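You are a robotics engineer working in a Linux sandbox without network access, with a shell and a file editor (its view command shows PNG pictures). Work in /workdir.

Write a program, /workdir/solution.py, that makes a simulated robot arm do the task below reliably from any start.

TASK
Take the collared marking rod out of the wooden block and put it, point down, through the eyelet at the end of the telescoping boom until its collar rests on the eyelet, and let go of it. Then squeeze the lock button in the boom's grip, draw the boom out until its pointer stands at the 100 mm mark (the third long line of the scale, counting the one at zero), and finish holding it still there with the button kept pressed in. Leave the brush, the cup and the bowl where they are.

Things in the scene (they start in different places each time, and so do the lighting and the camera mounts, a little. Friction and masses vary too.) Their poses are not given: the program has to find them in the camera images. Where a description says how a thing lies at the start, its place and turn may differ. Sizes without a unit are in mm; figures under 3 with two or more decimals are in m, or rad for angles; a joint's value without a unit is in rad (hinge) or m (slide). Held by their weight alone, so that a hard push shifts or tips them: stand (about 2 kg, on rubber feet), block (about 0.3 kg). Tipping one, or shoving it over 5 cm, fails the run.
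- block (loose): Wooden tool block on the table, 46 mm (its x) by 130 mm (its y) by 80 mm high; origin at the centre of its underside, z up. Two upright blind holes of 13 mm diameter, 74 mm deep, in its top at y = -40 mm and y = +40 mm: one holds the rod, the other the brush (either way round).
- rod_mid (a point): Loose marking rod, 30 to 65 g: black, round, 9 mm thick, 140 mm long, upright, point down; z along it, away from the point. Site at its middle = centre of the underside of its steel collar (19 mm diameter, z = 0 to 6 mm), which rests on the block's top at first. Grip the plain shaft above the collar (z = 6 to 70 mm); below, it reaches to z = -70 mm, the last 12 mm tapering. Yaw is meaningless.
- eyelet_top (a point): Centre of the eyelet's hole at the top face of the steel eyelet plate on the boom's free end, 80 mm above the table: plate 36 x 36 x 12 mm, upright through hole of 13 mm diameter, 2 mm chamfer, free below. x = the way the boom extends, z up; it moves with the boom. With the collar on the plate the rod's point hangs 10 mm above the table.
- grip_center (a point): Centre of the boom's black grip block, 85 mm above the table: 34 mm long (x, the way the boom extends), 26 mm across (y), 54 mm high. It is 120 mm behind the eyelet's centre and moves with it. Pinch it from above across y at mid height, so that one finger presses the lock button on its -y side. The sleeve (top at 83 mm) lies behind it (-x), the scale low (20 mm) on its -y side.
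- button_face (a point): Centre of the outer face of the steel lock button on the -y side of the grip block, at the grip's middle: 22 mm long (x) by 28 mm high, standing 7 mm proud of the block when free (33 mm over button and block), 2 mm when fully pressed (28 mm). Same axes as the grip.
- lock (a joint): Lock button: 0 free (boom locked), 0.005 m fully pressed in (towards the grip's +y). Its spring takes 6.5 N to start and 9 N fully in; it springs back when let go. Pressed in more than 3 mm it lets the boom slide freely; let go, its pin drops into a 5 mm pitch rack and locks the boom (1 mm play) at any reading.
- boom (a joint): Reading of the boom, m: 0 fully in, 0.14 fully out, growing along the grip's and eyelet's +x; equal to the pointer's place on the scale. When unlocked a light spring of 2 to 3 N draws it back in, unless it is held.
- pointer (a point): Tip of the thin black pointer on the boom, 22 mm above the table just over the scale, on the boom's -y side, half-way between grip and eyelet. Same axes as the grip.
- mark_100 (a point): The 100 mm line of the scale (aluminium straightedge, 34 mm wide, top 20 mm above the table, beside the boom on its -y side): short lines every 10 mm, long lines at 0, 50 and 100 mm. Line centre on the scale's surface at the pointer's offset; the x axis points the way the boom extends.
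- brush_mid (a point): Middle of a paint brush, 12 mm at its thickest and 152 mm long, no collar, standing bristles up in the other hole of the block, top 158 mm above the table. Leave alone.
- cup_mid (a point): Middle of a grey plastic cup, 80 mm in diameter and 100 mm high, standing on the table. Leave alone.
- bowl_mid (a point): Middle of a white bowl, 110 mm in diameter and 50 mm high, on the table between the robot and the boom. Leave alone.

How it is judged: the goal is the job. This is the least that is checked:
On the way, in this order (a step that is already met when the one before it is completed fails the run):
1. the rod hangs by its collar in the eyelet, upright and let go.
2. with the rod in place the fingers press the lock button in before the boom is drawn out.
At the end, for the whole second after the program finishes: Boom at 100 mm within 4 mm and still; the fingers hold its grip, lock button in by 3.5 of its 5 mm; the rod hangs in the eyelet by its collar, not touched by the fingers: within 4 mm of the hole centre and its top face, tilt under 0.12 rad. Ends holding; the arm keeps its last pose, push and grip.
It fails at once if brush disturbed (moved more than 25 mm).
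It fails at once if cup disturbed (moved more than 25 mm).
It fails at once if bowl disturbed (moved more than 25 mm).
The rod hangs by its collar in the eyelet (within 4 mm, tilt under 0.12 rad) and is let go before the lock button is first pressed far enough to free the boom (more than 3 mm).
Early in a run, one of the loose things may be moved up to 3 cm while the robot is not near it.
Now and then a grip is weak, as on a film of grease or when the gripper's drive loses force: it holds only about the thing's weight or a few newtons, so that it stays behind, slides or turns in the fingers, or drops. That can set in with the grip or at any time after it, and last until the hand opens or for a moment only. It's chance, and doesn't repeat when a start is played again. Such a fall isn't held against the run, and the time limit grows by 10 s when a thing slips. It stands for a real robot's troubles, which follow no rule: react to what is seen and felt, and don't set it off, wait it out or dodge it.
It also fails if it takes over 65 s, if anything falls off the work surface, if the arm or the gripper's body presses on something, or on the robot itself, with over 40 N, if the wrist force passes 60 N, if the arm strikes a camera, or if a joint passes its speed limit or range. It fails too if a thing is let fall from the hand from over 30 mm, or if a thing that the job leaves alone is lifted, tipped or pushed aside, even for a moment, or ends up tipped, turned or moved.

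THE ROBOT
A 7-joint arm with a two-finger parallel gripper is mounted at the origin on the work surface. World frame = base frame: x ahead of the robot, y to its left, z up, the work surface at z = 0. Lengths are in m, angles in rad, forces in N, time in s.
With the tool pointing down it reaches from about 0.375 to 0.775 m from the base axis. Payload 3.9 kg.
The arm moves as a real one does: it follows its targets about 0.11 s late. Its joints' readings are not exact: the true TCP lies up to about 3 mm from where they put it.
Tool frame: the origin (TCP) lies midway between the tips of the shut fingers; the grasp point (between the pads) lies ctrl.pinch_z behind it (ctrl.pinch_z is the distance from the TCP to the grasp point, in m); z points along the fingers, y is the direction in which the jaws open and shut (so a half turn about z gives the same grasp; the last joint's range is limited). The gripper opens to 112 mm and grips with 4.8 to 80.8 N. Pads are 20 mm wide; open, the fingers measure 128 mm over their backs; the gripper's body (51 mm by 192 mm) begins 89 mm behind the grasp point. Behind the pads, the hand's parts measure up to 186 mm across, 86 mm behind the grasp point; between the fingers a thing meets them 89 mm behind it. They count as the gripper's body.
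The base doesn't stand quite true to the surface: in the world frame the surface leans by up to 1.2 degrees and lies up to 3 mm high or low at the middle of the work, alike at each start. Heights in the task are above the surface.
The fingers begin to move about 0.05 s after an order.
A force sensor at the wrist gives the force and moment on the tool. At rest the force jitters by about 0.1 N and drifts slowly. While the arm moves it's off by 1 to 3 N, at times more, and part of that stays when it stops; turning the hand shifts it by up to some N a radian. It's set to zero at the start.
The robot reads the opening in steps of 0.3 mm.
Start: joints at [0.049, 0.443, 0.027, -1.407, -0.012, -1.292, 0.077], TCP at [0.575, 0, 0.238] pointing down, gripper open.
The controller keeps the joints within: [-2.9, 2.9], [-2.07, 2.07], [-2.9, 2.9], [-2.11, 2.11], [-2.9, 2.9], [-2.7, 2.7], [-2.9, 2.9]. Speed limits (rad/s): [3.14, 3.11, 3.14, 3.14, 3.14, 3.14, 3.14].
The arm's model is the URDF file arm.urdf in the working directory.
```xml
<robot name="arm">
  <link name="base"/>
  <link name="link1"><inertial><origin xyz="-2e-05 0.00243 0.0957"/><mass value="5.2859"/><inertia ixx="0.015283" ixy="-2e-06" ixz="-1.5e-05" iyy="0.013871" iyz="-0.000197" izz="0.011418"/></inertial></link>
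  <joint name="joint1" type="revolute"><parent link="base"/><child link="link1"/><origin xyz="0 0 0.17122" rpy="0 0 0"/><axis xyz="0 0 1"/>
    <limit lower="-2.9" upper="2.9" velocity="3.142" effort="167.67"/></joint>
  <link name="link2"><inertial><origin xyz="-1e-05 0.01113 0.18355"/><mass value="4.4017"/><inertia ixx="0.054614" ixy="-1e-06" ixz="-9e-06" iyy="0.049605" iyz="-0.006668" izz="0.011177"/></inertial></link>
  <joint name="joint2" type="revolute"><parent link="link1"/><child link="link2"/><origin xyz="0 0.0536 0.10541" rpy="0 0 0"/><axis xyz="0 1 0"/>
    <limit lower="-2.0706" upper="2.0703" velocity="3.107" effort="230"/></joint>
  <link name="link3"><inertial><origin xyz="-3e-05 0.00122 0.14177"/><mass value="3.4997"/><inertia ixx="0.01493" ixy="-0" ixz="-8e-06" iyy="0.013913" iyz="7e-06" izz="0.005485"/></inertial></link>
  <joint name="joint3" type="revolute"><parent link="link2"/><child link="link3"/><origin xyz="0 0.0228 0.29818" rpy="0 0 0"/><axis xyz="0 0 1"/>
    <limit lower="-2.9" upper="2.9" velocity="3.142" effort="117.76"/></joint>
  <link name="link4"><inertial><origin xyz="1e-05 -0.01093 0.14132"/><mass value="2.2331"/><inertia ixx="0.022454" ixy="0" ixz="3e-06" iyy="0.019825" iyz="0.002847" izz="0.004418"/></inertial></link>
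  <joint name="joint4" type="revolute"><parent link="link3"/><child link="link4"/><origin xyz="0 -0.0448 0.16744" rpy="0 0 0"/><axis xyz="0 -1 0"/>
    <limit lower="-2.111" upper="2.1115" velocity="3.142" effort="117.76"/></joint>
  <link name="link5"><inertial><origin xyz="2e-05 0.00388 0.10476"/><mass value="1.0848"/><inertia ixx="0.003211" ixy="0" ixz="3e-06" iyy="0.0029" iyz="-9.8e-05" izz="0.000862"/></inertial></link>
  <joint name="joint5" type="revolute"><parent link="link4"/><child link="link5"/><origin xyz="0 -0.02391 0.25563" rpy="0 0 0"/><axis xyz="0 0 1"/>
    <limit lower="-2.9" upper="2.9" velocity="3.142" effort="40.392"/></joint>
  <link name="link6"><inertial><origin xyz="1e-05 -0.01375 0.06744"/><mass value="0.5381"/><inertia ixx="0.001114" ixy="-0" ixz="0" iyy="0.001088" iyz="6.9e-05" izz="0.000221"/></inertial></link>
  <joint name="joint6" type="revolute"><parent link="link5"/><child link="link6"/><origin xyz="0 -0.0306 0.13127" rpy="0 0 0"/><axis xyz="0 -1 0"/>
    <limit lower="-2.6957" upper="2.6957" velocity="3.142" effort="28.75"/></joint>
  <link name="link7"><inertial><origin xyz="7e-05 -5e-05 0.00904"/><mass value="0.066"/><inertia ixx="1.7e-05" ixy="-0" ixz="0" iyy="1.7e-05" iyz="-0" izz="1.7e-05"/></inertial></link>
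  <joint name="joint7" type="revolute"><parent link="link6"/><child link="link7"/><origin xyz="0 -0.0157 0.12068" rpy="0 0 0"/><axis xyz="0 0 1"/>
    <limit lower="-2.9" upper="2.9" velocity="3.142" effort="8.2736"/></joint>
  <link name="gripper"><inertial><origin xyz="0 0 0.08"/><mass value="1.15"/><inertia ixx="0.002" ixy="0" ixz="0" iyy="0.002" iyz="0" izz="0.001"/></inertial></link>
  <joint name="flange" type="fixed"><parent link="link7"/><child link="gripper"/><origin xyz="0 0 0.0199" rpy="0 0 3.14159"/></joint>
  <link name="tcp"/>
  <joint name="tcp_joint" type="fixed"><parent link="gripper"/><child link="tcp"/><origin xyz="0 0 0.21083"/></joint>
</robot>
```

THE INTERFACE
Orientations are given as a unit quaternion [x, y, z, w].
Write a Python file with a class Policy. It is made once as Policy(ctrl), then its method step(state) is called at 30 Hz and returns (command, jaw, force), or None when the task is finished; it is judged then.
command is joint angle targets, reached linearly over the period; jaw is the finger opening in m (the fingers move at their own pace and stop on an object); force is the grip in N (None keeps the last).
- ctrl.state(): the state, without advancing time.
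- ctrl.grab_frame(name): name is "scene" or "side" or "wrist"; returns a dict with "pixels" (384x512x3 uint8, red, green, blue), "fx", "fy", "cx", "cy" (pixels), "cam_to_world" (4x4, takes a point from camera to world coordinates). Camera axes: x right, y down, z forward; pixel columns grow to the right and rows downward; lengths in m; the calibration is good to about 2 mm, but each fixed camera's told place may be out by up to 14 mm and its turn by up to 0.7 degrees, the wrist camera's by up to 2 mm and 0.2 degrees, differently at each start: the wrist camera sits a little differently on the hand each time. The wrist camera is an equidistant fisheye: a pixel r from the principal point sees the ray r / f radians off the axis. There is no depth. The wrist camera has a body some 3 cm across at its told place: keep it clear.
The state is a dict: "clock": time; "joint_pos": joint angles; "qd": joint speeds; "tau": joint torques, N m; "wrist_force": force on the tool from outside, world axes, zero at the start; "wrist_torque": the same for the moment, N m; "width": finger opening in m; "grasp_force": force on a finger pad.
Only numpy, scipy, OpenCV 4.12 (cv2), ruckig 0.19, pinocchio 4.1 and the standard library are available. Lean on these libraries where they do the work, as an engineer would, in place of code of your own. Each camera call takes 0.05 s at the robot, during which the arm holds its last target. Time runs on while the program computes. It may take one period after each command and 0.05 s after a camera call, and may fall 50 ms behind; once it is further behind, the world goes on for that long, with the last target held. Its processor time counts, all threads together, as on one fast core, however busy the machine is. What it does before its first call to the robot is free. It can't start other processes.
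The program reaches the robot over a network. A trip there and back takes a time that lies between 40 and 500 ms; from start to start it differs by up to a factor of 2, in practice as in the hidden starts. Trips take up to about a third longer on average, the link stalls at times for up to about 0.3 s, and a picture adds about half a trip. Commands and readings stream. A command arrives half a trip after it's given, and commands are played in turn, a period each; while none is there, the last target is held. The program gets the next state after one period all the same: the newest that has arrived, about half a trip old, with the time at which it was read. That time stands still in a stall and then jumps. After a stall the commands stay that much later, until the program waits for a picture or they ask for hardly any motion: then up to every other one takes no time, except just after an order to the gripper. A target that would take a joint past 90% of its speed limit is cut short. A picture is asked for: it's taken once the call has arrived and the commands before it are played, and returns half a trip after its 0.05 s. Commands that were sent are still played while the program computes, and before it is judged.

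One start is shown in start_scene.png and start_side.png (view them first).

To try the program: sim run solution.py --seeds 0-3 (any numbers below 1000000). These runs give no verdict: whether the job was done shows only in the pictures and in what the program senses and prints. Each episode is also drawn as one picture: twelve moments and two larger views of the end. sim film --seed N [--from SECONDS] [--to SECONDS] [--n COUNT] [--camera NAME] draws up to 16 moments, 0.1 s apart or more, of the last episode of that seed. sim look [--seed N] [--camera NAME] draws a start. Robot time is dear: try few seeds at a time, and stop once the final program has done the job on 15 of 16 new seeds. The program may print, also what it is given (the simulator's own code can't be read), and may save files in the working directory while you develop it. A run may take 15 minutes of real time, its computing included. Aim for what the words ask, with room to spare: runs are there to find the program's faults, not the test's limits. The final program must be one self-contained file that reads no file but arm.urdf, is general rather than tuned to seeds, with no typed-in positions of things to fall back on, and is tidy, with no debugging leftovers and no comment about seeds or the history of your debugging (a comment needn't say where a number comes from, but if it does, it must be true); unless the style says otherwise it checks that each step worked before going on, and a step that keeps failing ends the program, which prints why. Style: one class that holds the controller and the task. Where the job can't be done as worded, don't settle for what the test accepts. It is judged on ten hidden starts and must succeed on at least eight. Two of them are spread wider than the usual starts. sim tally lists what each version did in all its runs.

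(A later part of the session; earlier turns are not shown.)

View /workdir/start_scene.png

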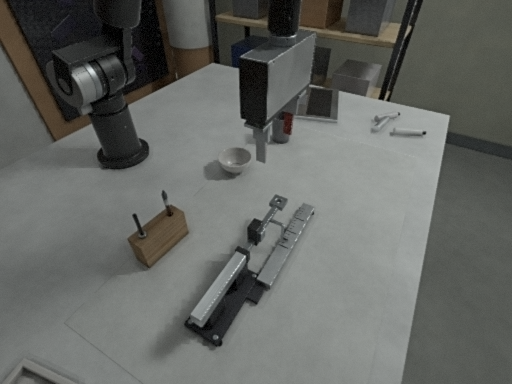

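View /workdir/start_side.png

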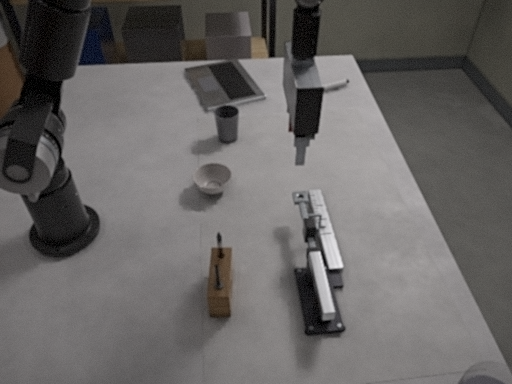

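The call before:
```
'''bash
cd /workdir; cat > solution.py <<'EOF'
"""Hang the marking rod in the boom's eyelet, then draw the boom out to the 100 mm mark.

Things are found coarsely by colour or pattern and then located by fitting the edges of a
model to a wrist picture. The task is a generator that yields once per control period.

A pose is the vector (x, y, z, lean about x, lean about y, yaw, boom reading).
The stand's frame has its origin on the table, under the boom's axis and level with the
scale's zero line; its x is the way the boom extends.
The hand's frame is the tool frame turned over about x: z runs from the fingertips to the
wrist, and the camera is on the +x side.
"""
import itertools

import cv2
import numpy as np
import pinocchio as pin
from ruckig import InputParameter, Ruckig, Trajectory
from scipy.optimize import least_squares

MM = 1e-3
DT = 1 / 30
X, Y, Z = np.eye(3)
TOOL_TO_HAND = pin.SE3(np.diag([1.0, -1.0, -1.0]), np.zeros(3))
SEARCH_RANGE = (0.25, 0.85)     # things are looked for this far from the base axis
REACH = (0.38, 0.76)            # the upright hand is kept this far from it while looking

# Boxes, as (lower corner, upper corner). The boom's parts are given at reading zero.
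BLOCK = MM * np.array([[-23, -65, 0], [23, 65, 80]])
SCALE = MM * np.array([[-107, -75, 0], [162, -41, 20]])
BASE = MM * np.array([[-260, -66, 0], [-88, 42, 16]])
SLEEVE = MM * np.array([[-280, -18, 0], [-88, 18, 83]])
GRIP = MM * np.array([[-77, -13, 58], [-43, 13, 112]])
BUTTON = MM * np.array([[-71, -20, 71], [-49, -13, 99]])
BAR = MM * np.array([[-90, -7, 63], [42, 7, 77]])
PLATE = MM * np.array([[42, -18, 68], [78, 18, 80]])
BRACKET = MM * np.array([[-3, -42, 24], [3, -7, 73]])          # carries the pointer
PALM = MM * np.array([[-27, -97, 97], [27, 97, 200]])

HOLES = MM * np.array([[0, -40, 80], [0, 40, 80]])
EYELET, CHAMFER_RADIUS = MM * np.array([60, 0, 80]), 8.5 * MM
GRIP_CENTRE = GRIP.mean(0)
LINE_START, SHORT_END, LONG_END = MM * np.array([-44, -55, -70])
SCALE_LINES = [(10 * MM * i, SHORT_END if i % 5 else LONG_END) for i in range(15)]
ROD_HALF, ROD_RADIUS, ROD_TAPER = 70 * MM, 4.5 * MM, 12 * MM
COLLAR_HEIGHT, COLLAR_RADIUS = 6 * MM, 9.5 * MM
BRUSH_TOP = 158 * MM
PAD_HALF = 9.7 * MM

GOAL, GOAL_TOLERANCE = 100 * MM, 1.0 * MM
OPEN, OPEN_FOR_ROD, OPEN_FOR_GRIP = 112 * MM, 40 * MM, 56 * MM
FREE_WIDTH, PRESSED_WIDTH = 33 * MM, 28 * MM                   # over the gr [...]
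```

View /tmp/a.png

View /tmp/b.png

```text
       stand_model [0.5907 0.0108 0.0044 0.0033 0.0041 1.48   0.0494] [1.   0.9  0.77 0.92]
0 True 1.7233934739999999
       seated_rod_model [0.6009 0.1224 0.0848 0.0045 0.0012 0.     0.    ] [0.   0.55 0.09 0.  ]
False
       stand_model [ 0.6171 -0.0013  0.0026 -0.0017 -0.0012  1.4784  0.0499] [1.   0.95 0.64 0.91]
5 True 0.32196686900000016
       seated_rod_model [ 0.6286  0.1083  0.0825 -0.0185  0.0181  0.      0.    ] [0.   0.65 0.32 0.75]
True
       stand_model [ 0.6171 -0.002   0.0041 -0.0068  0.0015  1.4758  0.0507] [0.97 0.9  0.92 0.57]
6 True 0.17140360600000015
       seated_rod_model [ 0.6287  0.1063  0.0834 -0.0107 -0.0049  0.      0.    ] [0.   0.45 0.3  0.29]
False
       stand_model [ 0.6167 -0.001   0.0039 -0.006  -0.005   1.4762  0.0492] [1.   0.88 0.87 0.82]
8 True 0.1653044339999994
       seated_rod_model [ 0.6262  0.1083  0.0833 -0.0105 -0.0131  0.      0.    ] [0.   0.7  0.77 0.92]
True
       stand_model [ 0.6164 -0.0002  0.0053 -0.0133 -0.003   1.4694  0.0486] [1.   0.83 0.8  0.83]
9 True 0.20336072599999966
       seated_rod_model [ 0.6273  0.1087  0.0839 -0.0288 -0.0128  0.      0.    ] [0.   0.65 0.67 0.  ]
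False
       stand_model [ 0.6167 -0.0004  0.0053 -0.0067 -0.0018  1.4751  0.0473] [0.98 0.87 0.75 0.59]
10 True 0.21754499299999974
       seated_rod_model [ 0.6266  0.1067  0.0846 -0.0152 -0.0053  0.      0.    ] [0.   0.5  0.47 0.  ]
False
       stand_model [ 0.6148  0.0011  0.0056 -0.0102  0.002   1.4721  0.0763] [1.   0.87 0.7  0.78]
11 True 0.20197632100000007
       seated_rod_model [ 0.6286  0.1372  0.0842 -0.0231 -0.0089  0.      0.    ] [0.   0.65 0.53 0.  ]
False
       stand_model [ 0.6148  0.0013  0.0053 -0.0102  0.0014  1.4744  0.0877] [0.95 0.87 0.75 0.84]
12 True 0.17367905999999955
       seated_rod_model [ 0.6292  0.149   0.0838 -0.0281 -0.0112  0.      0.    ] [0.   0.55 0.58 0.  ]
False
       rod_model [-0.0006  0.0005 -0.0239  0.0002  0.0071  0.      0.    ] [0.14 0.91 0.7  0.  ]
       rod_model [ 0.0008  0.     -0.0208  0.0017 -0.0693  0.      0.    ] [0.04 0.73 0.67 0.  ]
4 0.0 0.3338030010000006
       rod_model [-0.0006 -0.0005 -0.0042 -0.0028 -0.0279  0.      0.    ] [0.17 1.   0.   0.  ]
       rod_model [-0.0003  0.0005 -0.0234  0.0038 -0.0069  0.      0.    ] [0.13 1.   0.8  0.  ]
4 0.0 0.3456295330000003
       rod_model [-0.001  -0.0001 -0.0228  0.0028 -0.018   0.      0.    ] [0.62 0.64 0.8  0.  ]
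       rod_model [-0.0011 -0.0003 -0.0263  0.0004 -0.008   0.      0.    ] [0.68 0.73 0.5  0.  ]
5 0.0 0.4278371190000003
       rod_model [-0.0011 -0.0004 -0.0053  0.0003 -0.0127  0.      0.    ] [0.52 1.   0.   0.  ]
       rod_model [-0.001   0.0001 -0.0215 -0.0014 -0.0276  0.      0.    ] [0.58 0.78 0.25 0.  ]
5 0.0 0.44989231100000016
       rod_model [-0.0014  0.0002 -0.0212  0.0055 -0.0177  0.      0.    ] [0.54 0.89 1.   0.  ]
       rod_model [-0.0018  0.0001 -0.0274  0.0015 -0.0079  0.      0.    ] [0.73 0.73 0.9  0.  ]
6 0.0 0.4508733659999997
       rod_model [-0.0014  0.0003 -0.0063  0.0004 -0.0037  0.      0.    ] [0.41 1.   0.57 0.  ]
       rod_model [-0.0028 -0.0003 -0.0352 -0.0021  0.0065  0.      0.    ] [0.82 0.38 1.   0.25]
6 0.02933677947091684 0.4539492669999996
       rod_model [-0.0012  0.0001 -0.0204  0.0045 -0.0339  0.      0.    ] [0.29 0.78 0.25 0.  ]
       rod_model [-0.0141 -0.0008 -0.0669 -0.0055  0.2096  0.      0.    ] [0.75 0.67 0.45 0.17]
7 0.05247334631761925 0.32914431400000055
       rod_model [-0.0014  0.0003 -0.0052  0.0021 -0.0329  0.      0.    ] [0.17 0.75 0.   0.  ]
       rod_model [-0.001   0.0002 -0.0267  0.0008 -0.0081  0.      0.    ] [0.29 0.64 0.5  0.  ]
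7 0.0 0.29991961800000055
```

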